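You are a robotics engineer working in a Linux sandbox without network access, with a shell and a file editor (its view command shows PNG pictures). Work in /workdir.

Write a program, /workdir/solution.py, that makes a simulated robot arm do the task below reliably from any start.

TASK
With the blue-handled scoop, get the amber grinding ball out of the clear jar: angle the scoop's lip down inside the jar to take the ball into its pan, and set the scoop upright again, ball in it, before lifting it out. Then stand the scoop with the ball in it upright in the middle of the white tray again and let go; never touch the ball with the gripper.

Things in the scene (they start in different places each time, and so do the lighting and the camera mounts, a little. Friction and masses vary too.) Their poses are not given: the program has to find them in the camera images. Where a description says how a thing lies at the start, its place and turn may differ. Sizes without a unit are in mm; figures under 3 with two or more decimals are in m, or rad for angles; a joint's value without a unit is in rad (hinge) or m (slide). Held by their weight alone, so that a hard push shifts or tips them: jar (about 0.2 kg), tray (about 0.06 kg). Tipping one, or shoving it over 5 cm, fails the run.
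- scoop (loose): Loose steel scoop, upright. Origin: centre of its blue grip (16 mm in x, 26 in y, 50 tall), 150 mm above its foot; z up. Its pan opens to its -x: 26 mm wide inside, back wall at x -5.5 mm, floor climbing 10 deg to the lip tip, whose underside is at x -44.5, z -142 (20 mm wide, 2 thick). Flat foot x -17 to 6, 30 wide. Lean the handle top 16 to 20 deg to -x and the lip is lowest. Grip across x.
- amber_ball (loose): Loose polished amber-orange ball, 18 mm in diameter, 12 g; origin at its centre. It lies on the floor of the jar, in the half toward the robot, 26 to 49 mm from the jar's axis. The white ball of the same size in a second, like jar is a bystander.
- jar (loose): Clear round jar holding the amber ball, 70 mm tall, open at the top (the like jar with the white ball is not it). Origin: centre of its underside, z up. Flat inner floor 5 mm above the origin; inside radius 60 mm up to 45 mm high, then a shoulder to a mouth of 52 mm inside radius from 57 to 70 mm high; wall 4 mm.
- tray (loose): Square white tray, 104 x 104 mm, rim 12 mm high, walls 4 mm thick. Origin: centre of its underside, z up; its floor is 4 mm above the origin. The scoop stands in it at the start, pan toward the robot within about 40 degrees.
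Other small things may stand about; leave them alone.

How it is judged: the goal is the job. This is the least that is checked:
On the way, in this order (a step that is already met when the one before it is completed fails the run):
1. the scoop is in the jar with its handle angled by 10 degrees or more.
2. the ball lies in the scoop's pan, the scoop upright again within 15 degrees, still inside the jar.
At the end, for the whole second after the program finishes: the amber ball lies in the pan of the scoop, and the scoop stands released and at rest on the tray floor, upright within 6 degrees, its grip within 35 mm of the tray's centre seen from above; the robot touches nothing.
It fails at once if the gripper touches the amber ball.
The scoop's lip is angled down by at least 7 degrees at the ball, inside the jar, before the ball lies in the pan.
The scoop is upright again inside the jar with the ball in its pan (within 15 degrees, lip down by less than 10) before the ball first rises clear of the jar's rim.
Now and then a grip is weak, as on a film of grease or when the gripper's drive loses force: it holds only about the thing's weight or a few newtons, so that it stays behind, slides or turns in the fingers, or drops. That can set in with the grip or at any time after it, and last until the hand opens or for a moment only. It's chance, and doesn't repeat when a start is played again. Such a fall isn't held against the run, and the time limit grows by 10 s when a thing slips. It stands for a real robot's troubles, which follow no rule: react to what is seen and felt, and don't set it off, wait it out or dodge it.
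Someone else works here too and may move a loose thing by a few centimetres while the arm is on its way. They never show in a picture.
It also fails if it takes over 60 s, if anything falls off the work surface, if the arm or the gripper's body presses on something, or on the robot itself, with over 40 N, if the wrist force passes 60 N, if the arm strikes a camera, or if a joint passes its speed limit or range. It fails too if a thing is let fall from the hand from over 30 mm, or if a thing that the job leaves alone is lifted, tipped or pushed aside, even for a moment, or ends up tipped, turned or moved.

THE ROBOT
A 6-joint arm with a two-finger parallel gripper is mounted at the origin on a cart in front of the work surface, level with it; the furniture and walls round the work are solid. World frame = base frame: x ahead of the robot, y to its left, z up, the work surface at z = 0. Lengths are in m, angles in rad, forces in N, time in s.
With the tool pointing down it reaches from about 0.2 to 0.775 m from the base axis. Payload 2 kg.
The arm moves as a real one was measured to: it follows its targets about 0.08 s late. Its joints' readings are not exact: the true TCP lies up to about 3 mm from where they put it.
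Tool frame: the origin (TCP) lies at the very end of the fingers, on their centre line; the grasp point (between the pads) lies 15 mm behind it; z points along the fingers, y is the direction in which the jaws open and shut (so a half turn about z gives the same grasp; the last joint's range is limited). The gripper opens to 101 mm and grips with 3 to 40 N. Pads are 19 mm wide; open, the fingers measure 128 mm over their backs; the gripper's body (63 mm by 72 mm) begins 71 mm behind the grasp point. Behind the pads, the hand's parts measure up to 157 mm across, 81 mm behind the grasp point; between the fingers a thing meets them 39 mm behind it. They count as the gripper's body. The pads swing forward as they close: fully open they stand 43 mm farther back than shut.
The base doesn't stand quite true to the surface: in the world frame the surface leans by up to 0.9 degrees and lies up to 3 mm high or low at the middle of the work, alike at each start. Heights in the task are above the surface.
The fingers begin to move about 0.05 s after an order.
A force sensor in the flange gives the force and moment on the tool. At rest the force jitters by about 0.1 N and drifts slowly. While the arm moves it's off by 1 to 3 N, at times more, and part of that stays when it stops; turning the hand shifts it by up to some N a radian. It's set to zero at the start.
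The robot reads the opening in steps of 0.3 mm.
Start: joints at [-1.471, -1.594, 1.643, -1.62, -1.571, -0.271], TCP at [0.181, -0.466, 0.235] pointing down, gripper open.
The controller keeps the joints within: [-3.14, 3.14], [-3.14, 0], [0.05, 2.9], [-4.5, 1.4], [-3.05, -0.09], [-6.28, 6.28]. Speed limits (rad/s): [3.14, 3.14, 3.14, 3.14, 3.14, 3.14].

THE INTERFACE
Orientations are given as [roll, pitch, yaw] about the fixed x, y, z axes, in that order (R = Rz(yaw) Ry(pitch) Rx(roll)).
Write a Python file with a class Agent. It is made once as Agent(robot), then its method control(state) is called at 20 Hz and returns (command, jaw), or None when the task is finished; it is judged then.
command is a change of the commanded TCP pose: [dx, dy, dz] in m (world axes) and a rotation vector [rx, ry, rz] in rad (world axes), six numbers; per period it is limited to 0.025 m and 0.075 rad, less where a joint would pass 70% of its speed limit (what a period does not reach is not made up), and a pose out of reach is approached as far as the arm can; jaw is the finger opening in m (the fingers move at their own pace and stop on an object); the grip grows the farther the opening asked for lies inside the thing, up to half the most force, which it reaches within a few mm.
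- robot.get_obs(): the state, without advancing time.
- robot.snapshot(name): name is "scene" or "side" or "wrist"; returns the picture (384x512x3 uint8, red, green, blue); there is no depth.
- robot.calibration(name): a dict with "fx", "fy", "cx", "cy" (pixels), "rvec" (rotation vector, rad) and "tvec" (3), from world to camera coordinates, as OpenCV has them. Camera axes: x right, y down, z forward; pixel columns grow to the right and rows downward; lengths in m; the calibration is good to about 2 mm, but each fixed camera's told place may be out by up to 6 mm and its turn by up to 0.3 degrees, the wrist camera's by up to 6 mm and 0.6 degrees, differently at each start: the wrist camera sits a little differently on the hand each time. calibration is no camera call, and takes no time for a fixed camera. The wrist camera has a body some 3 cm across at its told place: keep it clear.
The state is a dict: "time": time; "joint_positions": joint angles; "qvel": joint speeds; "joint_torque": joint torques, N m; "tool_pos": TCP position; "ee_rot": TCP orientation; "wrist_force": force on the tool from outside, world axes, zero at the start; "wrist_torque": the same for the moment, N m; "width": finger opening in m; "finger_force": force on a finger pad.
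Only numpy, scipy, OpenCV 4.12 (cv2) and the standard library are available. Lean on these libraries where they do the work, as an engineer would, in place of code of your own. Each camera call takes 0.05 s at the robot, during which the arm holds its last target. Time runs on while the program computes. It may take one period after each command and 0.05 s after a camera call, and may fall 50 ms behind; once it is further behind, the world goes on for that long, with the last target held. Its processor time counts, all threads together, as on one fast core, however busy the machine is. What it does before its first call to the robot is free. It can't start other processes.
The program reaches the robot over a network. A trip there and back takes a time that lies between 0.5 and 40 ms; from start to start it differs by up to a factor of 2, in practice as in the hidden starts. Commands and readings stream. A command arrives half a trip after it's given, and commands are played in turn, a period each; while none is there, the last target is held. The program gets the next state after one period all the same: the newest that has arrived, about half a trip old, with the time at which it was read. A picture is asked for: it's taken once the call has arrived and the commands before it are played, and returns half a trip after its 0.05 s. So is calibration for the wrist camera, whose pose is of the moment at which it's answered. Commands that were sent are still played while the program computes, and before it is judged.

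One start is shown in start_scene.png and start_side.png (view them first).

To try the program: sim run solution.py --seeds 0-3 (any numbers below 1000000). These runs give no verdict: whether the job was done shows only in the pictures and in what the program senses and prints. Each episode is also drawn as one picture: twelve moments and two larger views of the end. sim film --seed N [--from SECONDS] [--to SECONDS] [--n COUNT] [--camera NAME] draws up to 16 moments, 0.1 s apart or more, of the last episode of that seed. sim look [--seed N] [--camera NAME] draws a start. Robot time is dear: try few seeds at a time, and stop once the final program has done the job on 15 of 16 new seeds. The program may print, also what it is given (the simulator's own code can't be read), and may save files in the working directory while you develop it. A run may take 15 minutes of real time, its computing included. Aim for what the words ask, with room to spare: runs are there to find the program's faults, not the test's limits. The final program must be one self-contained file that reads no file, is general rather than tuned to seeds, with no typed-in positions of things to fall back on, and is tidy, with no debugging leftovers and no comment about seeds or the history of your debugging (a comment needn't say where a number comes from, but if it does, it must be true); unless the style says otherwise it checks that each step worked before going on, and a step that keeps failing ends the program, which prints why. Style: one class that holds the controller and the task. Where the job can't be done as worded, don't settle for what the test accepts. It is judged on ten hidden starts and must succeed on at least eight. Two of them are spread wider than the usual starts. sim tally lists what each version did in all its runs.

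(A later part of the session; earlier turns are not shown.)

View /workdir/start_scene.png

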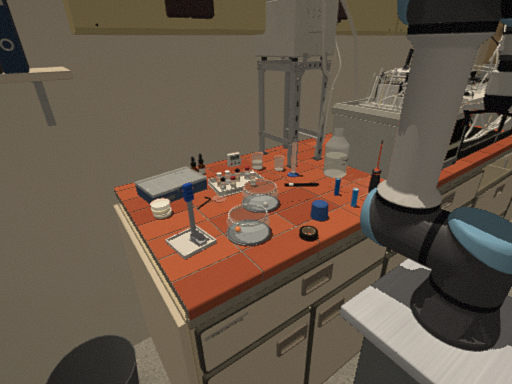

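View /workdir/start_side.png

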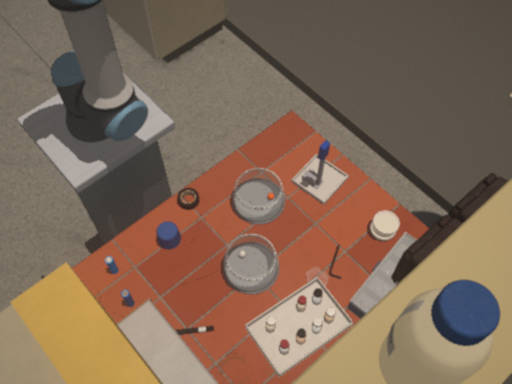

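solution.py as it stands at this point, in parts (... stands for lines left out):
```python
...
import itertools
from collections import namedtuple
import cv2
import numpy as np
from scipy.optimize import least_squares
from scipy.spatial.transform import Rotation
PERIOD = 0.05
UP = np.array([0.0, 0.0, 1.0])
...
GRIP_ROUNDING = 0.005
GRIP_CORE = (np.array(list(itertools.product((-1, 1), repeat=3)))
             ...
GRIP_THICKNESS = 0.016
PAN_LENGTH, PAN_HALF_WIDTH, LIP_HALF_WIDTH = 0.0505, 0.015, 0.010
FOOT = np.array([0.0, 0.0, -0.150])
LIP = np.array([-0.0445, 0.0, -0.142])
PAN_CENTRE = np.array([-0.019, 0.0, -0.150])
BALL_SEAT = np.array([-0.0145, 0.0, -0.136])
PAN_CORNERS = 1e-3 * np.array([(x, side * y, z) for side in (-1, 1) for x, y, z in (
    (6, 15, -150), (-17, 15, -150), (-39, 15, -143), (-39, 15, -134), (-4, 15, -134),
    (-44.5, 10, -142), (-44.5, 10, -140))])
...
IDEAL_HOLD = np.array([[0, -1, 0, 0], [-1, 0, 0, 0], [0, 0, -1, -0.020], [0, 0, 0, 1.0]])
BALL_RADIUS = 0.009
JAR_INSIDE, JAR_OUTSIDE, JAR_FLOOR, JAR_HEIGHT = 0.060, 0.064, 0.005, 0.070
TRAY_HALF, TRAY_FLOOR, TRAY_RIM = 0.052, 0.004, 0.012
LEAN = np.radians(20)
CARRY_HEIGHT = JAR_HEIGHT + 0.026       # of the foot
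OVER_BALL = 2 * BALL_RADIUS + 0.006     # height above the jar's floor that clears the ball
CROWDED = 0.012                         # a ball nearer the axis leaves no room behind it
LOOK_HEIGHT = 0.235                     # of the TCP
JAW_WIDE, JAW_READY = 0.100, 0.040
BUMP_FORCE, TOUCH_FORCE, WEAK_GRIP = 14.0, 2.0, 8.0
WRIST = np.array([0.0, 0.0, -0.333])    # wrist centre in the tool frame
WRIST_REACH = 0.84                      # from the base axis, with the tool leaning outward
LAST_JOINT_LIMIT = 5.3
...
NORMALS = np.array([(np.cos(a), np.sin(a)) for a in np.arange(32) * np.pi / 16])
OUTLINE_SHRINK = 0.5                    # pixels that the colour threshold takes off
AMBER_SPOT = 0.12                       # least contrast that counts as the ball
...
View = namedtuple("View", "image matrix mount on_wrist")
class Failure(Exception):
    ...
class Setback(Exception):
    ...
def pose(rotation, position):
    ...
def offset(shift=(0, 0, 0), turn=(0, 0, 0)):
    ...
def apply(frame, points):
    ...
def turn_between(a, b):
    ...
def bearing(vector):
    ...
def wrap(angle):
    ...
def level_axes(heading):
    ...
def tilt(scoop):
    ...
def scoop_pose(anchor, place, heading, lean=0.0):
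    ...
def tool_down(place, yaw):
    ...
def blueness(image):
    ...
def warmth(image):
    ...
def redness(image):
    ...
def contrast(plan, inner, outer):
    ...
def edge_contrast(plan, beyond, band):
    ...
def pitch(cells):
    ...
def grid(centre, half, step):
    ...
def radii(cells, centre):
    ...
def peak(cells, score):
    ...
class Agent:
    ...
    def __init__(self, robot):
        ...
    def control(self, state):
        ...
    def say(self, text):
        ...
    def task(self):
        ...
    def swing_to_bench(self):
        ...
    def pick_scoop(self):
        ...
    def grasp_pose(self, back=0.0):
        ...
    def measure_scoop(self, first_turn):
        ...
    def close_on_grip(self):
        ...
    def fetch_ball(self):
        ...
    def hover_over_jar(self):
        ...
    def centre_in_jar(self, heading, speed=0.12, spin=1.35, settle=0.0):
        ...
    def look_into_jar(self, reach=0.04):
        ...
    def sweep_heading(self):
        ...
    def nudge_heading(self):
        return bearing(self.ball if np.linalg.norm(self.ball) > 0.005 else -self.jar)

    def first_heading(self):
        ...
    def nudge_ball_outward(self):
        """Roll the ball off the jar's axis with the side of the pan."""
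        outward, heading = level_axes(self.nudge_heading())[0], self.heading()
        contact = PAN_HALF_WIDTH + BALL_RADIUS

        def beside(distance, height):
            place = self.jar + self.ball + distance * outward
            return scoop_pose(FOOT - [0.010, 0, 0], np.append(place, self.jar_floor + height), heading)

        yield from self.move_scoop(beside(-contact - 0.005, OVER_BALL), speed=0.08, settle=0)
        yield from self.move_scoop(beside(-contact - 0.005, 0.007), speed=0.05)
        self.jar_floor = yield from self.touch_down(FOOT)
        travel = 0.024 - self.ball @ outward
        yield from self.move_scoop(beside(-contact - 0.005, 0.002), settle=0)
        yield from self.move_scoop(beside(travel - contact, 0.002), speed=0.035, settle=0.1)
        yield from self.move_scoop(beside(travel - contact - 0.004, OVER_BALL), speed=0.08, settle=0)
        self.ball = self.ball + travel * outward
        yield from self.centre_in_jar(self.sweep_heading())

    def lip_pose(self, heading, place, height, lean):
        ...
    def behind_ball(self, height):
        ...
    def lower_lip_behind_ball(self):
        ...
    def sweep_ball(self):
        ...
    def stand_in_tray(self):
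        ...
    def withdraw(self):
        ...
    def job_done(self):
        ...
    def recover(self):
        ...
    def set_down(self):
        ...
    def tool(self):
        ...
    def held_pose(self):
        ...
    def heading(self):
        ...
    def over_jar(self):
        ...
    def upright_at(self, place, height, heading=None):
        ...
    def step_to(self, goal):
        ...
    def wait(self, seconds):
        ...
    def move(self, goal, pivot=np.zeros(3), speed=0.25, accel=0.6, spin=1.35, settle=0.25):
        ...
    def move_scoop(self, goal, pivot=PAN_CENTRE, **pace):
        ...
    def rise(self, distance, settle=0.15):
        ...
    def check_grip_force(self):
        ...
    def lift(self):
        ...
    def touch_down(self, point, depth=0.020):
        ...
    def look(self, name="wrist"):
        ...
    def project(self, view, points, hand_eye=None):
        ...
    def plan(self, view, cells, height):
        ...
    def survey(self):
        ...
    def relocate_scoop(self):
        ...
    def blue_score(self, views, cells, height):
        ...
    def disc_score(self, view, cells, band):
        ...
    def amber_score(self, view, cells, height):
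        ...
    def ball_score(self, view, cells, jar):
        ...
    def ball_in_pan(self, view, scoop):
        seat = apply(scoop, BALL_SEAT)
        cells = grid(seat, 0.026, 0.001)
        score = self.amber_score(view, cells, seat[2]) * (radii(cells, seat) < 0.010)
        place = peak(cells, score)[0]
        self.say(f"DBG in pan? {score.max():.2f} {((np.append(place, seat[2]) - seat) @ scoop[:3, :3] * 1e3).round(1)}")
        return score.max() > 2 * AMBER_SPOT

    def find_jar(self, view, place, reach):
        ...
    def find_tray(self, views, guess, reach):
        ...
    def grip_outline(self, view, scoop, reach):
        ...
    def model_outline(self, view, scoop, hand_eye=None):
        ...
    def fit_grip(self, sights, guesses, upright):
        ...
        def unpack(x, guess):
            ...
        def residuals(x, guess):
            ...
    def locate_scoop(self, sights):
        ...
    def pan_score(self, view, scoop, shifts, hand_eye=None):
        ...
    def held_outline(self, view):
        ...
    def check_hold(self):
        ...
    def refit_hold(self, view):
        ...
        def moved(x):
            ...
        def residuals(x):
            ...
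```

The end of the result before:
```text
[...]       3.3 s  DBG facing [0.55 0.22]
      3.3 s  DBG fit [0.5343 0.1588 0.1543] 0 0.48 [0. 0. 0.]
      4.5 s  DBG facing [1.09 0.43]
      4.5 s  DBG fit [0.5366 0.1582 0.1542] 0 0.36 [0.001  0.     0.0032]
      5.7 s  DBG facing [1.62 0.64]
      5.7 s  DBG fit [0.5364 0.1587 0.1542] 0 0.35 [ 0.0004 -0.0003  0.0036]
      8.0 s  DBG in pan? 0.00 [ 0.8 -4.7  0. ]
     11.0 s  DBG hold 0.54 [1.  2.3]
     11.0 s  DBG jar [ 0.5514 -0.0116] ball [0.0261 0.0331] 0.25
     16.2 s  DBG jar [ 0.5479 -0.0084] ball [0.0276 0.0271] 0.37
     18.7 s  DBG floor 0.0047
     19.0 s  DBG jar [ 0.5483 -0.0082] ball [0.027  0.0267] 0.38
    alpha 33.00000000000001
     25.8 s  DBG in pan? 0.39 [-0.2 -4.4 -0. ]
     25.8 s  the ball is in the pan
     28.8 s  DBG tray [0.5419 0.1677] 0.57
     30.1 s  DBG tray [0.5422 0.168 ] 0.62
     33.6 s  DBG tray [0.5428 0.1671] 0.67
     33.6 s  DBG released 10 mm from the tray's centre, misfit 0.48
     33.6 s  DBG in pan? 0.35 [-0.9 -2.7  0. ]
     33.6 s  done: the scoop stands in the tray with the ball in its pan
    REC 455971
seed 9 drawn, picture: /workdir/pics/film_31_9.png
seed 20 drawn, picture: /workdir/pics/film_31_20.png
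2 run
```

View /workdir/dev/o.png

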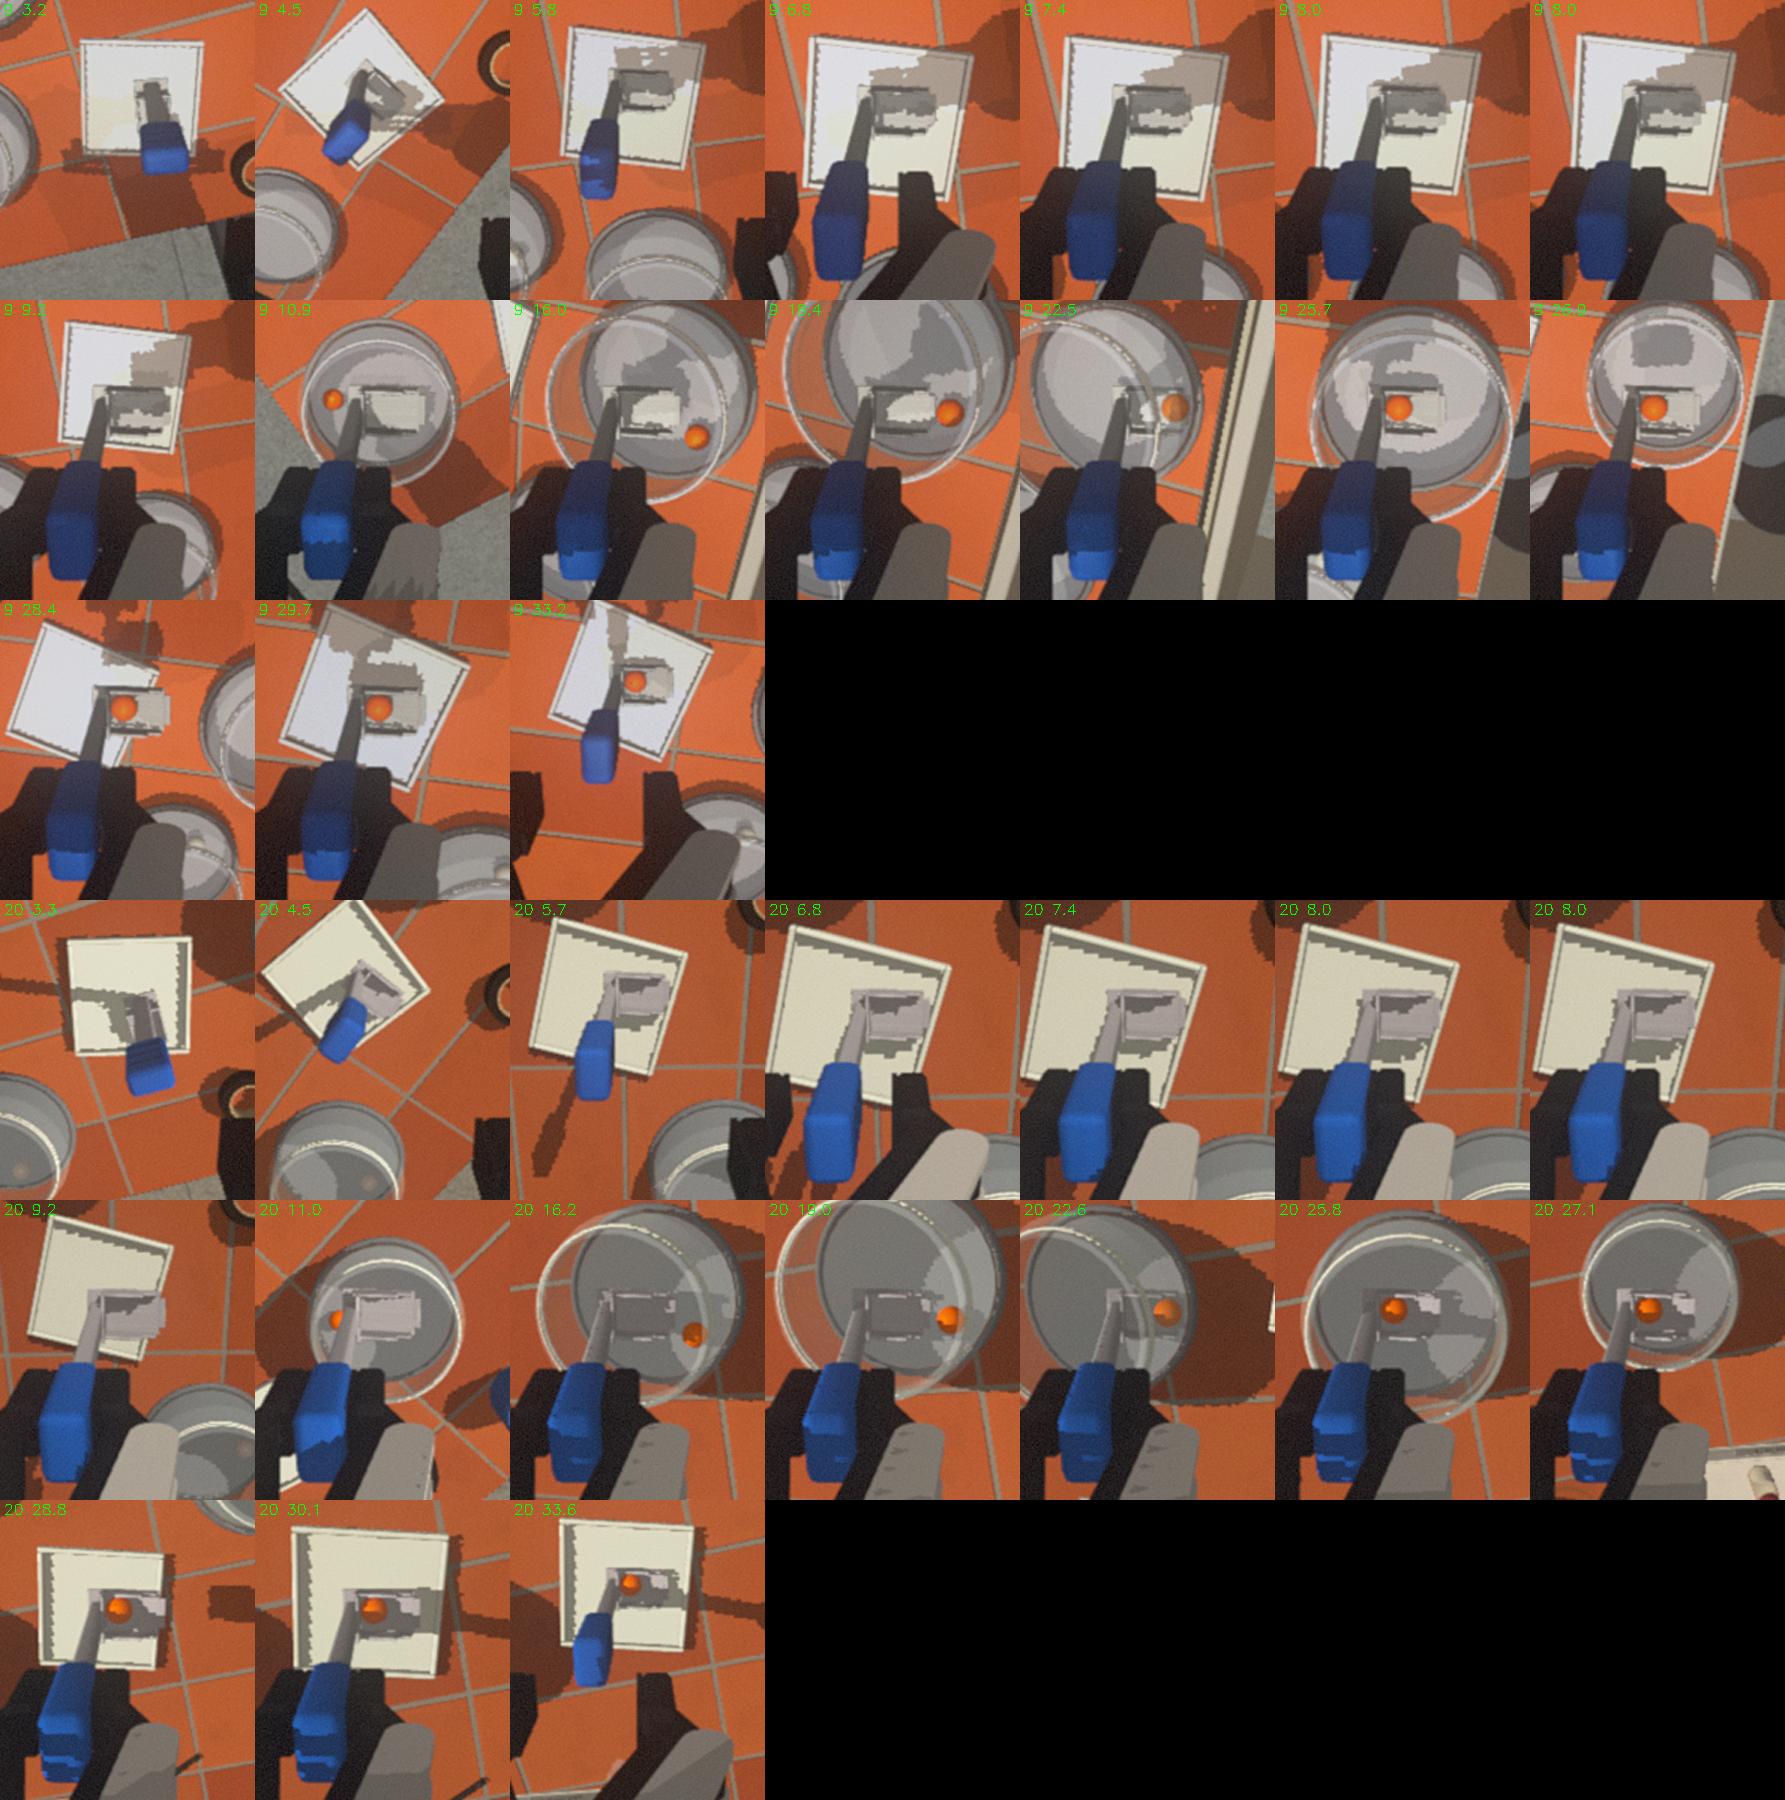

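```bash
cd /workdir; cp solution.py dev/with_dbg.py; python3 - <<'E'
import re
s=open('solution.py').read()
def rep(a,b):
    global s
    assert a in s,a
    s=s.replace(a,b)
s=''.join(l for l in s.splitlines(True) if 'DBG' not in l)
rep("        place = peak(cells, score)[0]\n        return score.max()","        return score.max()")
rep("FOOT - [0.010, 0, 0]","FOOT - [0.013, 0, 0]")
s=s.replace("-contact - 0.005","-contact - 0.006")
rep("np.linalg.norm(self.ball) > 0.005","np.linalg.norm(self.ball) > 0.004")
open('solution.py','w').write(s)
E
cat solution.py; awk 'length>100{print FILENAME": "FNR}' solution.py
```

```text
"""Scoop the amber ball out of its jar and stand the loaded scoop in the tray.

The fixed cameras find the things roughly; the wrist camera measures each one
again just before it is used, and floor heights are found by touch. The lip
drives the ball along a radius of the jar until the wall lifts it into the pan.
Poses are 4x4 matrices; lengths are in metres.
"""
import itertools
from collections import namedtuple

import cv2
import numpy as np
from scipy.optimize import least_squares
from scipy.spatial.transform import Rotation

PERIOD = 0.05
UP = np.array([0.0, 0.0, 1.0])

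# The scoop, in its own frame.
GRIP_ROUNDING = 0.005
GRIP_CORE = (np.array(list(itertools.product((-1, 1), repeat=3)))
             * (np.array([0.008, 0.013, 0.025]) - GRIP_ROUNDING))
GRIP_THICKNESS = 0.016
PAN_LENGTH, PAN_HALF_WIDTH, LIP_HALF_WIDTH = 0.0505, 0.015, 0.010
FOOT = np.array([0.0, 0.0, -0.150])
LIP = np.array([-0.0445, 0.0, -0.142])
PAN_CENTRE = np.array([-0.019, 0.0, -0.150])
BALL_SEAT = np.array([-0.0145, 0.0, -0.136])
PAN_CORNERS = 1e-3 * np.array([(x, side * y, z) for side in (-1, 1) for x, y, z in (
    (6, 15, -150), (-17, 15, -150), (-39, 15, -143), (-39, 15, -134), (-4, 15, -134),
    (-44.5, 10, -142), (-44.5, 10, -140))])
# The scoop in the tool frame, gripped as intended.
IDEAL_HOLD = np.array([[0, -1, 0, 0], [-1, 0, 0, 0], [0, 0, -1, -0.020], [0, 0, 0, 1.0]])

BALL_RADIUS = 0.009
JAR_INSIDE, JAR_OUTSIDE, JAR_FLOOR, JAR_HEIGHT = 0.060, 0.064, 0.005, 0.070
TRAY_HALF, TRAY_FLOOR, TRAY_RIM = 0.052, 0.004, 0.012

LEAN = np.radians(20)
CARRY_HEIGHT = JAR_HEIGHT + 0.026       # of the foot
OVER_BALL = 2 * BALL_RADIUS + 0.006     # height above the jar's floor that clears the ball
CROWDED = 0.012                         # a ball nearer the axis leaves no room behind it
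LOOK_HEIGHT = 0.235                     # of the TCP
JAW_WIDE, JAW_READY = 0.100, 0.040
BUMP_FORCE, TOUCH_FORCE, WEAK_GRIP = 14.0, 2.0, 8.0
WRIST = np.array([0.0, 0.0, -0.333])    # wrist centre in the tool frame
WRIST_REACH = 0.84                      # from the base axis, with the tool leaning outward
LAST_JOINT_LIMIT = 5.3

# Image directions along which the grip's outline is measured.
NORMALS = np.array([(np.cos(a), np.sin(a)) for a in np.arange(32) * np.pi / 16])
OUTLINE_SHRINK = 0.5                    # pixels that the colour threshold takes off
AMBER_SPOT = 0.12                       # least contrast that counts as the ball

# mount is the camera's pose in the world (fixed cameras) or the tool's pose (wrist).
View = namedtuple("View", "image matrix mount on_wrist")


class Failure(Exception):
    """The task cannot go on."""


class Setback(Exception):
    """The scoop slipped or something was hit: put the scoop down and take it afresh."""


def pose(rotation, position):
    result = np.eye(4)
    result[:3, :3], result[:3, 3] = rotation.as_matrix(), position
    return result


def offset(shift=(0, 0, 0), turn=(0, 0, 0)):
    return pose(Rotation.from_rotvec(turn), shift)


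def apply(frame, points):
    return points @ frame[:3, :3].T + frame[:3, 3]


def turn_between(a, b):
    """Rotation vector, in world axes, from pose a to pose b."""
    return Rotation.from_matrix(b[:3, :3] @ a[:3, :3].T).as_rotvec()


def bearing(vector):
    return np.arctan2(vector[1], vector[0])


def wrap(angle):
    return (angle + np.pi) % (2 * np.pi) - np.pi


def level_axes(heading):
    """Rows: the level direction heading, and the one to its left."""
    return np.array([[np.cos(heading), np.sin(heading)], [-np.sin(heading), np.cos(heading)]])


def tilt(scoop):
    return np.arccos(np.clip(scoop[2, 2], -1, 1))


def scoop_pose(anchor, place, heading, lean=0.0):
    """Scoop with its point anchor at place, its pan opening and leaning toward heading."""
    rotation = Rotation.from_euler("yz", [-lean, heading + np.pi])
    return pose(rotation, np.asarray(place) - rotation.apply(anchor))


def tool_down(place, yaw):
    return pose(Rotation.from_euler("xz", [np.pi, yaw]), place)


def blueness(image):
    """High on the grip, even in shade under red glare; low on pale things with a blue cast."""
    green, blue = image[..., 1], image[..., 2]
    return np.maximum(blue - green, 0) / ((blue + green) ** 2 / 200 + 100)


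def warmth(image):
    return (image[..., 0] - image[..., 2]) / (image.sum(-1) + 10)


def redness(image):
    """1 on the bench and the amber ball, lit or shaded; 0 on anything grey or white."""
    return np.clip((warmth(image) - 0.15) / 0.15, 0, 1)


def contrast(plan, inner, outer):
    """Mean of plan over the mask outer less that over inner, centred on each cell."""
    kernel = outer / outer.sum() - inner / inner.sum()
    return cv2.filter2D(plan, -1, kernel.astype(np.float32))


def edge_contrast(plan, beyond, band):
    """Contrast across a shape's edge; beyond is each kernel cell's distance outside it."""
    return contrast(plan, (beyond > -band) & (beyond < 0), (beyond >= 0) & (beyond < band))


def pitch(cells):
    return cells[1, 0, 0] - cells[0, 0, 0]


def grid(centre, half, step):
    ticks = np.arange(-round(half / step), round(half / step) + 1) * step
    return np.stack(np.meshgrid(ticks, ticks, indexing="ij"), -1) + np.asarray(centre)[:2]


def radii(cells, centre):
    return np.linalg.norm(cells - np.asarray(centre)[:2], axis=-1)


def peak(cells, score):
    """Place and height of the best score, interpolated between the cells."""
    i, j = np.unravel_index(np.argmax(score), score.shape)
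    place = cells[i, j].copy()
    if 0 < i < len(score) - 1 and 0 < j < len(score) - 1:
        for axis, (a, b, c) in enumerate((score[i - 1:i + 2, j], score[i, j - 1:j + 2])):
            place[axis] += pitch(cells) * 0.5 * (c - a) / (2 * b - a - c + 1e-9)
    return place, float(score[i, j])


class Agent:
    """Controller and task. The task is a generator that yields one command per period."""

    def __init__(self, robot):
        cv2.setNumThreads(1)
        self.robot = robot
        self.state = None
        self.target = None          # commanded tool pose
        self.jaw = JAW_WIDE
        self.cameras = {}           # name: (camera matrix, told pose)
        self.hand_eye = None        # wrist camera in the tool frame
        self.calibrated = False     # whether hand_eye has been corrected yet
        self.scoop = None           # last known pose of the scoop standing free
        self.hold = None            # scoop in the tool frame; None unless it is gripped
        self.first_hold = None      # hold, and the grip's outline, as the fingers closed
        self.first_outline = None
        self.pan_votes = 0.0        # evidence for where the pan is, summed since then
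        self.jar = self.other_jar = self.tray = None
        self.ball = None            # relative to the jar's axis
        self.jar_floor = JAR_FLOOR
        self.steps = self.task()

    def control(self, state):
        self.state = state
        try:
            return next(self.steps), self.jaw
        except StopIteration:
            self.say("done: the scoop stands in the tray with the ball in its pan")
        except (Failure, Setback) as failure:
            self.say(f"stopped: {failure}")
        return None

    def say(self, text):
        print(f"{self.state['time']:5.1f} s  {text}")

    def task(self):
        self.target = self.tool()
        self.survey()
        yield from self.swing_to_bench()
        for _ in range(4):
            try:
                yield from self.pick_scoop()
                if not self.ball_in_pan(self.check_hold(), self.held_pose()):
                    yield from self.fetch_ball()
                yield from self.lift()
                yield from self.stand_in_tray()
            except Setback as setback:
                self.say(setback)
                yield from self.recover()
            if self.job_done():
                return
            self.relocate_scoop()
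        raise Failure("the scoop would not end up in the tray with the ball")

    # ------------------------------------------------------- taking the scoop

    def swing_to_bench(self):
        """Bring the hand round close to the base, clear of the tall things on the bench."""
        start, end = bearing(self.target[:3, 3]), bearing(self.scoop[:3, 3])
        middle = start + 0.6 * (end - start)
        place = np.append(0.38 * level_axes(middle)[0], 0.30)
        yield from self.move(tool_down(place, middle), speed=0.45, accel=1.5, settle=0)

    def pick_scoop(self):
        for attempt in range(4):
            if not (yield from self.measure_scoop(first_turn=0.6 if attempt else 0.0)):
                continue
            self.jaw = JAW_READY
            yield from self.move(self.grasp_pose(), speed=0.15, accel=0.8)
            if (yield from self.close_on_grip()):
                break
            yield from self.withdraw()
        else:
            raise Failure("could not grip the scoop")
        yield from self.rise(0.010)
        self.check_hold()
        if self.over_jar():
            yield from self.centre_in_jar(self.heading(), speed=0.08, spin=0.6, settle=0.25)

    def grasp_pose(self, back=0.0):
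        return self.scoop @ offset(back * UP) @ np.linalg.inv(IDEAL_HOLD)

    def measure_scoop(self, first_turn):
        """Locate the scoop from up to three sides; False if the views disagree.

        Turning the hand between views shows how the camera really sits on it, and the
        third view shows whether the scoop was moved meanwhile.
        """
        sights = []
        yaw = bearing(self.target[:3, 0]) + first_turn
        for stage in ("first", "turned", "in line"):
            if stage == "turned":
                if self.calibrated and tilt(self.scoop) < 0.01:
                    continue
                turn = wrap(bearing(self.grasp_pose()[:3, 0]) - yaw)
                yaw += turn / 2 if abs(turn) > 0.9 else turn + np.copysign(0.9, turn)
            above = tool_down(np.append(self.scoop[:2, 3], LOOK_HEIGHT), yaw)
            yield from self.move(self.grasp_pose(0.06) if stage == "in line" else above,
                                 speed=0.4, accel=1.5)
            view = self.look()
            outline = self.grip_outline(view, self.scoop, reach=0.08)
            if outline is None:
                self.say("the grip is not where it was")
                self.relocate_scoop()
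                return False
            sights.append((view, outline))
            self.scoop, hand_eye, misfit = self.locate_scoop(sights)
            if len(sights) > 1 and misfit > 1.1:
                self.say(f"the views of the grip disagree by {misfit:.1f} pixels")
                self.scoop = self.locate_scoop(sights[-1:])[0]
                return False
        self.hand_eye, self.calibrated = hand_eye, True
        return True

    def close_on_grip(self):
        view = self.look()
        outline = self.grip_outline(view, self.scoop, reach=0.02)
        if outline is None or np.abs(outline - self.model_outline(view, self.scoop)).mean() > 3:
            self.say("the grip is not between the fingers")
            return False
        self.jaw = 0.0
        yield from self.wait(0.6)
        hold = IDEAL_HOLD.copy()
        hold[[0, 2], 3] = (np.linalg.inv(self.tool()) @ self.scoop)[[0, 2], 3]
        outline = self.grip_outline(self.look(), self.tool() @ hold, reach=0.02)
        if outline is None or abs(self.state["width"] - GRIP_THICKNESS) > 0.002:
            self.say("the fingers did not close on the grip's flats")
            return False
        self.hold = self.first_hold = hold
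        self.first_outline, self.pan_votes = outline, 0.0
        return True

    # -------------------------------------------------------- taking the ball

    def fetch_ball(self):
        for _ in range(4):
            if not (self.over_jar() and self.look_into_jar()):
                yield from self.hover_over_jar()
            yield from self.centre_in_jar(self.first_heading())
            if np.linalg.norm(self.ball) < CROWDED:
                yield from self.nudge_ball_outward()
            yield from self.lower_lip_behind_ball()
            yield from self.sweep_ball()
            if self.ball_in_pan(self.check_hold(), self.held_pose()):
                self.say("the ball is in the pan")
                return
            self.say("the sweep missed the ball")
            yield from self.centre_in_jar(self.heading(), settle=0.25)
        raise Failure("could not take the ball into the pan")

    def hover_over_jar(self):
        """Centre the scoop over the jar in which the wrist camera sees the amber ball."""
        yield from self.lift()
        heading = self.first_heading()
        aside = offset((0, 0.015, 0))   # takes the pan off the camera's line to the jar's middle
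        for attempt in range(4):
            yield from self.move_scoop(self.upright_at(self.jar, CARRY_HEIGHT, heading) @ aside)
            if self.look_into_jar(reach=0.07):
                yield from self.move_scoop(
                    self.upright_at(self.jar, CARRY_HEIGHT, self.first_heading()), settle=0.1)
                return
            if attempt % 2:
                self.jar, self.other_jar = self.other_jar, self.jar
            else:
                heading += 2.0      # the pan may be hiding the ball
        raise Failure("the amber ball is in neither jar")

    def centre_in_jar(self, heading, speed=0.12, spin=1.35, settle=0.0):
        """Hold the scoop upright on the jar's axis, between the ball and the shoulder."""
        goal = self.upright_at(self.jar, self.jar_floor + OVER_BALL, heading)
        yield from self.move_scoop(goal, speed=speed, spin=spin, settle=settle)

    def look_into_jar(self, reach=0.04):
        """Measure jar and ball anew; False if the ball is not to be seen."""
        view = self.check_hold()
        self.jar = self.find_jar(view, self.jar, reach)
        cells = grid(self.jar, 0.072, 0.001)
        place, score = peak(cells, self.ball_score(view, cells, self.jar))
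        if score > AMBER_SPOT:
            self.ball = place - self.jar
        return score > AMBER_SPOT

    def sweep_heading(self):
        """Along the jar's radius through the ball, or the nearest heading the arm can reach."""
        for turn in sorted(np.radians(np.arange(-180, 180, 3)), key=abs):
            heading = bearing(self.ball) + turn
            at_wall = self.lip_pose(heading, (JAR_INSIDE, 0), 0, LEAN) @ np.linalg.inv(IDEAL_HOLD)
            if np.linalg.norm(apply(at_wall, WRIST)[:2]) < WRIST_REACH:
                return heading
        raise Failure("the jar is out of reach")

    def nudge_heading(self):
        return bearing(self.ball if np.linalg.norm(self.ball) > 0.004 else -self.jar)

    def first_heading(self):
        """The scoop goes in facing the ball, or side on if the ball has to be nudged first."""
        if np.linalg.norm(self.ball) >= CROWDED:
            return self.sweep_heading()
        side = np.copysign(np.pi / 2, wrap(self.heading() - self.nudge_heading()))
< truncated lines 361-564 >
...urn the height there of its point."""
        forces = [self.state["wrist_force"][2]] * 3
        step = 0.008 * PERIOD
        for _ in range(int(depth / step)):
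            yield from self.step_to(offset(-step * UP) @ self.target)
            forces.append(self.state["wrist_force"][2])
            if forces[-1] - np.median(forces[-12:-2]) > TOUCH_FORCE:
                height = apply(self.held_pose(), point)[2]
                overshoot = self.state["tool_pos"][2] - self.target[2, 3]
                yield from self.step_to(offset(overshoot * UP) @ self.target)
                yield from self.wait(0.2)
                return height
        raise Setback("felt no floor under the scoop")

    # ---------------------------------------------------------------- cameras

    def look(self, name="wrist"):
        image = self.robot.snapshot(name).astype(np.float32)
        on_wrist = name == "wrist"
        if name not in self.cameras:
            told = self.robot.calibration(name)
            matrix = np.array([[told["fx"], 0, told["cx"]], [0, told["fy"], told["cy"]]])
            mount = np.linalg.inv(offset(np.ravel(told["tvec"]), np.ravel(told["rvec"])))
            self.cameras[name] = matrix, mount
            if on_wrist:
                self.hand_eye = np.linalg.inv(self.tool()) @ mount
        matrix, mount = self.cameras[name]
        return View(image, matrix, self.tool() if on_wrist else mount, on_wrist)

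    def project(self, view, points, hand_eye=None):
        """Pixels of world points, and the pixels per metre at each."""
        camera = view.mount
        if view.on_wrist:
            camera = camera @ (self.hand_eye if hand_eye is None else hand_eye)
        local = (points - camera[:3, 3]) @ camera[:3, :3]
        depth = np.maximum(local[..., 2:], 1e-3)
        return (local / depth) @ view.matrix.T, view.matrix[0, 0] / depth

    def plan(self, view, cells, height):
        """The picture as it falls on a level grid of cells."""
        pixels = self.project(view, np.dstack([cells, np.full(cells.shape[:2], height)]))[0]
        return cv2.remap(view.image, pixels.astype(np.float32), None, cv2.INTER_LINEAR)

    def survey(self):
        """Find scoop, tray and jars roughly, anywhere in reach, with the fixed cameras."""
        views = [self.look("side"), self.look("scene")]
        self.look()
        cells = grid((0.4, 0.0), 0.6, 0.004)
        in_reach = np.abs(radii(cells, (0, 0)) - 0.54) < 0.25
        heights = TRAY_FLOOR - FOOT[2] + np.array([-0.018, 0, 0.018])
        blue = np.mean([self.blue_score(views, cells, height) for height in heights], 0)
        place, score = peak(cells, blue * in_reach)
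        if score < 0.1:
            raise Failure("the scoop's blue grip is not to be seen")
        self.scoop = scoop_pose(FOOT, np.append(place, TRAY_FLOOR), bearing(-place))
        self.tray = self.find_tray(views, place, reach=0.05)

        discs = in_reach & (radii(cells, self.tray) > TRAY_HALF + JAR_OUTSIDE - 0.02)
        for view in views:
            discs = discs * np.maximum(self.disc_score(view, cells, 0.010), 0)
        jars = []
        for _ in range(2):
            jar = peak(cells, discs)[0]
            discs[radii(cells, jar) < 0.11] = 0
            near = grid(jar, 0.075, 0.0015)
            spots = [cv2.dilate(np.maximum(self.ball_score(view, near, jar), 0), np.ones((5, 5)))
                     for view in views]
            both = cv2.GaussianBlur((spots[0] + 0.02) * (spots[1] + 0.02), (0, 0), 2)
            jars.append((jar, *peak(near, both)))
        (self.jar, ball, _), (self.other_jar, _, _) = sorted(jars, key=lambda jar: -jar[2])
        self.ball = ball - self.jar

    def relocate_scoop(self):
        """Find the grip again near where it was, standing or leaning, with the fixed cameras."""
        views = [self.look("side"), self.look("scene")]
        cells = grid(self.scoop[:2, 3], 0.14, 0.004)
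        heights = np.arange(0.075, 0.165, 0.006)
        found = [peak(cells, self.blue_score(views, cells, height)) for height in heights]
        scores = np.array([score for _, score in found])
        if scores.max() < 0.15:
            raise Failure("the scoop has fallen over, and this program cannot stand it up")
        places = np.c_[[place for place, _ in found], heights]
        self.scoop[:3, 3] = np.average(places, axis=0, weights=scores ** 4)

    def blue_score(self, views, cells, height):
        """From 0 to 1: how blue each cell at this height looks to all the views."""
        blue = [np.minimum(blueness(self.plan(view, cells, height)) / 0.12, 1) for view in views]
        return cv2.GaussianBlur(np.prod(blue, 0), (0, 0), 1.0)

    def disc_score(self, view, cells, band):
        """How much the bench round each cell looks like the outline of a jar's grey base."""
        beyond = radii(grid((0, 0), JAR_OUTSIDE + band, pitch(cells)), (0, 0)) - JAR_OUTSIDE
        return edge_contrast(redness(self.plan(view, cells, self.jar_floor)), beyond, band)

    def amber_score(self, view, cells, height):
        """How much each cell at this height looks like a ball-sized amber spot."""
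        radius = radii(grid((0, 0), 1.5 * BALL_RADIUS, pitch(cells)), (0, 0)) / BALL_RADIUS
        amber = np.clip(warmth(self.plan(view, cells, height)), 0, 0.45)
        return -contrast(amber, radius < 0.95, (radius > 1.05) & (radius < 1.45))

    def ball_score(self, view, cells, jar):
        inside = radii(cells, jar) < JAR_INSIDE - BALL_RADIUS + 0.005
        return self.amber_score(view, cells, self.jar_floor + BALL_RADIUS) * inside

    def ball_in_pan(self, view, scoop):
        seat = apply(scoop, BALL_SEAT)
        cells = grid(seat, 0.026, 0.001)
        score = self.amber_score(view, cells, seat[2]) * (radii(cells, seat) < 0.010)
        return score.max() > 2 * AMBER_SPOT

    def find_jar(self, view, place, reach):
        for band, step, radius in ((0.008, 0.002, reach), (0.004, 0.0008, 0.005)):
            cells = grid(place, JAR_OUTSIDE + band + radius, step)
            place, score = peak(cells, self.disc_score(view, cells, band)
                                * (radii(cells, place) < radius))
        if score < 0.15:
            raise Failure("the jar is not where it was")
        return place

    def find_tray(self, views, guess, reach):
        step, band = 0.002, 0.008
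        cells = grid(guess, 1.5 * TRAY_HALF + band + reach, step)
        plan = np.mean([redness(self.plan(view, cells, TRAY_RIM * 0.7)) for view in views], 0)
        around = grid((0, 0), 1.5 * TRAY_HALF + band, step)
        scores = [edge_contrast(plan, np.abs(around @ level_axes(angle)).max(-1) - TRAY_HALF, band)
                  for angle in np.radians(np.arange(0, 90, 7.5))]
        place, score = peak(cells, np.max(scores, 0) * (radii(cells, guess) < reach))
        if score < 0.25:
            raise Failure("the tray is not to be seen")
        return place

    # ------------------------------------------------------- the scoop's pose

    def grip_outline(self, view, scoop, reach):
        """Extent along NORMALS of the grip-sized blue patch nearest to the expected place."""
        centre, scale = self.project(view, scoop[:3, 3])
        blue = blueness(cv2.GaussianBlur(view.image, (0, 0), 0.9))
        round_brush = cv2.getStructuringElement(cv2.MORPH_ELLIPSE, (7, 7))
        # Glare pales the grip, so use the lowest threshold that sets it apart.
        for threshold in (0.03, 0.05, 0.08, 0.12):
            mask = cv2.morphologyEx(np.uint8(blue > threshold), cv2.MORPH_OPEN, round_brush)
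            patches = []
            for contour in cv2.findContours(mask, cv2.RETR_EXTERNAL, cv2.CHAIN_APPROX_NONE)[0]:
                area, hull = cv2.contourArea(contour), cv2.convexHull(contour)
                distance = np.linalg.norm(contour[:, 0].mean(0) - centre) / scale[0]
                if (distance < reach and 2e-4 < area / scale[0] ** 2 < 1.8e-3
                        and area > 0.88 * cv2.contourArea(hull)):
                    patches.append((distance, contour))
            if patches:
                break
        else:
            return None
        patch = cv2.drawContours(np.zeros_like(mask), [min(patches, key=lambda p: p[0])[1]], 0, 1, -1)
        patch = cv2.dilate(patch, np.ones((3, 3)))
        x, y, width, height = cv2.boundingRect(patch)
        level = np.maximum(0.45 * cv2.dilate(blue, np.ones((7, 7))), threshold)
        fine = cv2.resize((blue * patch - level)[y:y + height, x:x + width], None, fx=4, fy=4)
        hull = cv2.convexHull(cv2.findNonZero(np.uint8(fine > 0)))
        return (((hull[:, 0] + 0.5) / 4 - 0.5 + (x, y)) @ NORMALS.T).max(0)

    def model_outline(self, view, scoop, hand_eye=None):
        pixels, scale = self.project(view, apply(scoop, GRIP_CORE), hand_eye)
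        return (pixels @ NORMALS.T + GRIP_ROUNDING * scale).max(0) - OUTLINE_SHRINK

    def fit_grip(self, sights, guesses, upright):
        """Scoop pose and camera mount that best explain the outlines, and the misfit in pixels.

        The mount is only free until it has been calibrated, and given several views.
        """
        free_mount = len(sights) > 1 and not self.calibrated

        def unpack(x, guess):
            if upright:
                rotation = Rotation.from_euler("z", bearing(guess[:3, 0]) + x[5])
            else:
                rotation = Rotation.from_rotvec(x[3:6]) * Rotation.from_matrix(guess[:3, :3])
            hand_eye = offset(x[6:]) @ self.hand_eye if free_mount else self.hand_eye
            return pose(rotation, guess[:3, 3] + x[:3]), hand_eye

        def residuals(x, guess):
            scoop, hand_eye = unpack(x, guess)
            errors = [self.model_outline(view, scoop, hand_eye) - outline for view, outline in sights]
            off_floor = apply(scoop, PAN_CORNERS)[:, 2].min() - TRAY_FLOOR
            slack = 0.002 if self.calibrated else 0.0005
            return np.concatenate(errors + [x[3:5], x[6:] / 0.002, [off_floor / slack]])

        scales = np.repeat([0.001, 0.05, 0.001], 3)
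        fits = [(least_squares(residuals, np.zeros(9), x_scale=scales, method="lm", ftol=1e-3,
                               max_nfev=200, args=(guess,)), guess) for guess in guesses]
        fit, guess = min(fits, key=lambda pair: pair[0].cost)
        return (*unpack(fit.x, guess), np.sqrt(np.mean(fit.fun ** 2)))

    def locate_scoop(self, sights):
        """Fit the scoop as standing or, once it has been handled, as leaning in the jar."""
        spins = [offset(turn=angle * UP) for angle in (0.0, 1.05, -1.05)]
        scoop, hand_eye, misfit = self.fit_grip(sights, [self.scoop @ s for s in spins], True)
        if self.calibrated and misfit > 0.7:
            grip = self.scoop[:3, 3]
            lean = np.arccos(np.clip((grip[2] - JAR_FLOOR) / -FOOT[2], 0, 0.95))
            leaning = scoop_pose(np.zeros(3), grip, bearing(grip[:2] - self.jar), lean)
            other = self.fit_grip(sights, [self.scoop] + [leaning @ s for s in spins], False)
            if other[2] < misfit and tilt(other[0]) > np.radians(7):
                scoop, hand_eye, misfit = other
        # The grip looks the same after a half turn. On the white tray the pan's edges tell
        # which way round it is; after that, the way it was last held does.
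        options = [scoop, scoop @ offset(turn=np.pi * UP)]
        if self.first_hold is None:
            shifts = grid((0, 0), 0.005, 0.001)
            scores = [sum(self.pan_score(view, option, shifts, hand_eye).max() for view, _ in sights)
                      for option in options]
        else:
            scores = [-np.linalg.norm(turn_between(self.scoop, option)) for option in options]
        return options[int(np.argmax(scores))], hand_eye, misfit

    def pan_score(self, view, scoop, shifts, hand_eye=None):
        """How well the pan's outline lies on edges in the picture, for shifts in its x and y."""
        corners = self.project(view, apply(scoop, PAN_CORNERS), hand_eye)[0]
        hull = cv2.convexHull(corners.astype(np.float32))[:, 0]
        points, normals = [], []
        for a, b in zip(hull, np.roll(hull, -1, 0)):
            length = np.linalg.norm(b - a)
            for t in np.arange(1, length - 0.5, 1.5) / length:
                points.append(a + t * (b - a))
                normals.append(np.array([b[1] - a[1], a[0] - b[0]]) / length)
        shifted = PAN_CENTRE + np.pad(shifts.reshape(-1, 2), ((0, 0), (0, 1)))
        moves = (self.project(view, apply(scoop, shifted), hand_eye)[0]
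                 - self.project(view, apply(scoop, PAN_CENTRE), hand_eye)[0])
        places = moves[:, None] + points
        image = np.log(view.image + 20)
        outside, inside = (cv2.remap(image, np.float32(places + side * np.array(normals)), None,
                                     cv2.INTER_LINEAR) for side in (1.2, -1.2))
        edge = np.linalg.norm(outside - inside, axis=-1)
        return (edge / (edge + 0.25)).mean(1).reshape(shifts.shape[:2])

    def held_outline(self, view):
        outline = self.grip_outline(view, view.mount @ self.hold, reach=0.05)
        if outline is None or self.state["width"] < GRIP_THICKNESS / 2:
            raise Setback("the scoop has left the fingers")
        return outline

    def check_hold(self):
        """Make sure from a wrist picture that the hold is sound, and refine where the pan is."""
        view = self.look()
        # Blue things behind the grip can only add to its outline, so just the loss counts.
        change = np.maximum(self.first_outline - self.held_outline(view), 0).mean()
        if change > 0.9:
            raise Setback("the scoop has moved in the fingers")
        self.check_grip_force()
        shifts = grid((0, 0), 0.006, 0.0005)
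        likely = np.exp(-((shifts / [0.015, 0.025]) ** 2).sum(-1)) * (np.abs(shifts[..., 0]) < 0.0036)
        self.pan_votes += likely * self.pan_score(view, view.mount @ self.first_hold, shifts)
        self.hold = self.first_hold @ offset(np.append(peak(shifts, self.pan_votes)[0], 0))
        return view

    def refit_hold(self, view):
        """Follow a scoop that has slid or turned in the plane of the pads."""
        change = self.held_outline(view) - self.first_outline
        before = self.model_outline(view, view.mount @ self.first_hold)

        def moved(x):
            return self.first_hold @ offset((0, x[0], x[1]), (x[2], 0, 0))

        def residuals(x):
            outline = self.model_outline(view, view.mount @ moved(x))
            return np.append(outline - before - change, x / [0.005, 0.02, 0.2])

        x = least_squares(residuals, np.zeros(3), x_scale=[0.001, 0.001, 0.01], loss="soft_l1").x
        # Taking it to hang no higher than at first keeps the foot from being driven into a floor.
        self.hold = moved(np.minimum(x, [np.inf, 0, np.inf]))
solution.py: 370
solution.py: 378
solution.py: 525
solution.py: 716
solution.py: 745
solution.py: 772
solution.py: 813
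```

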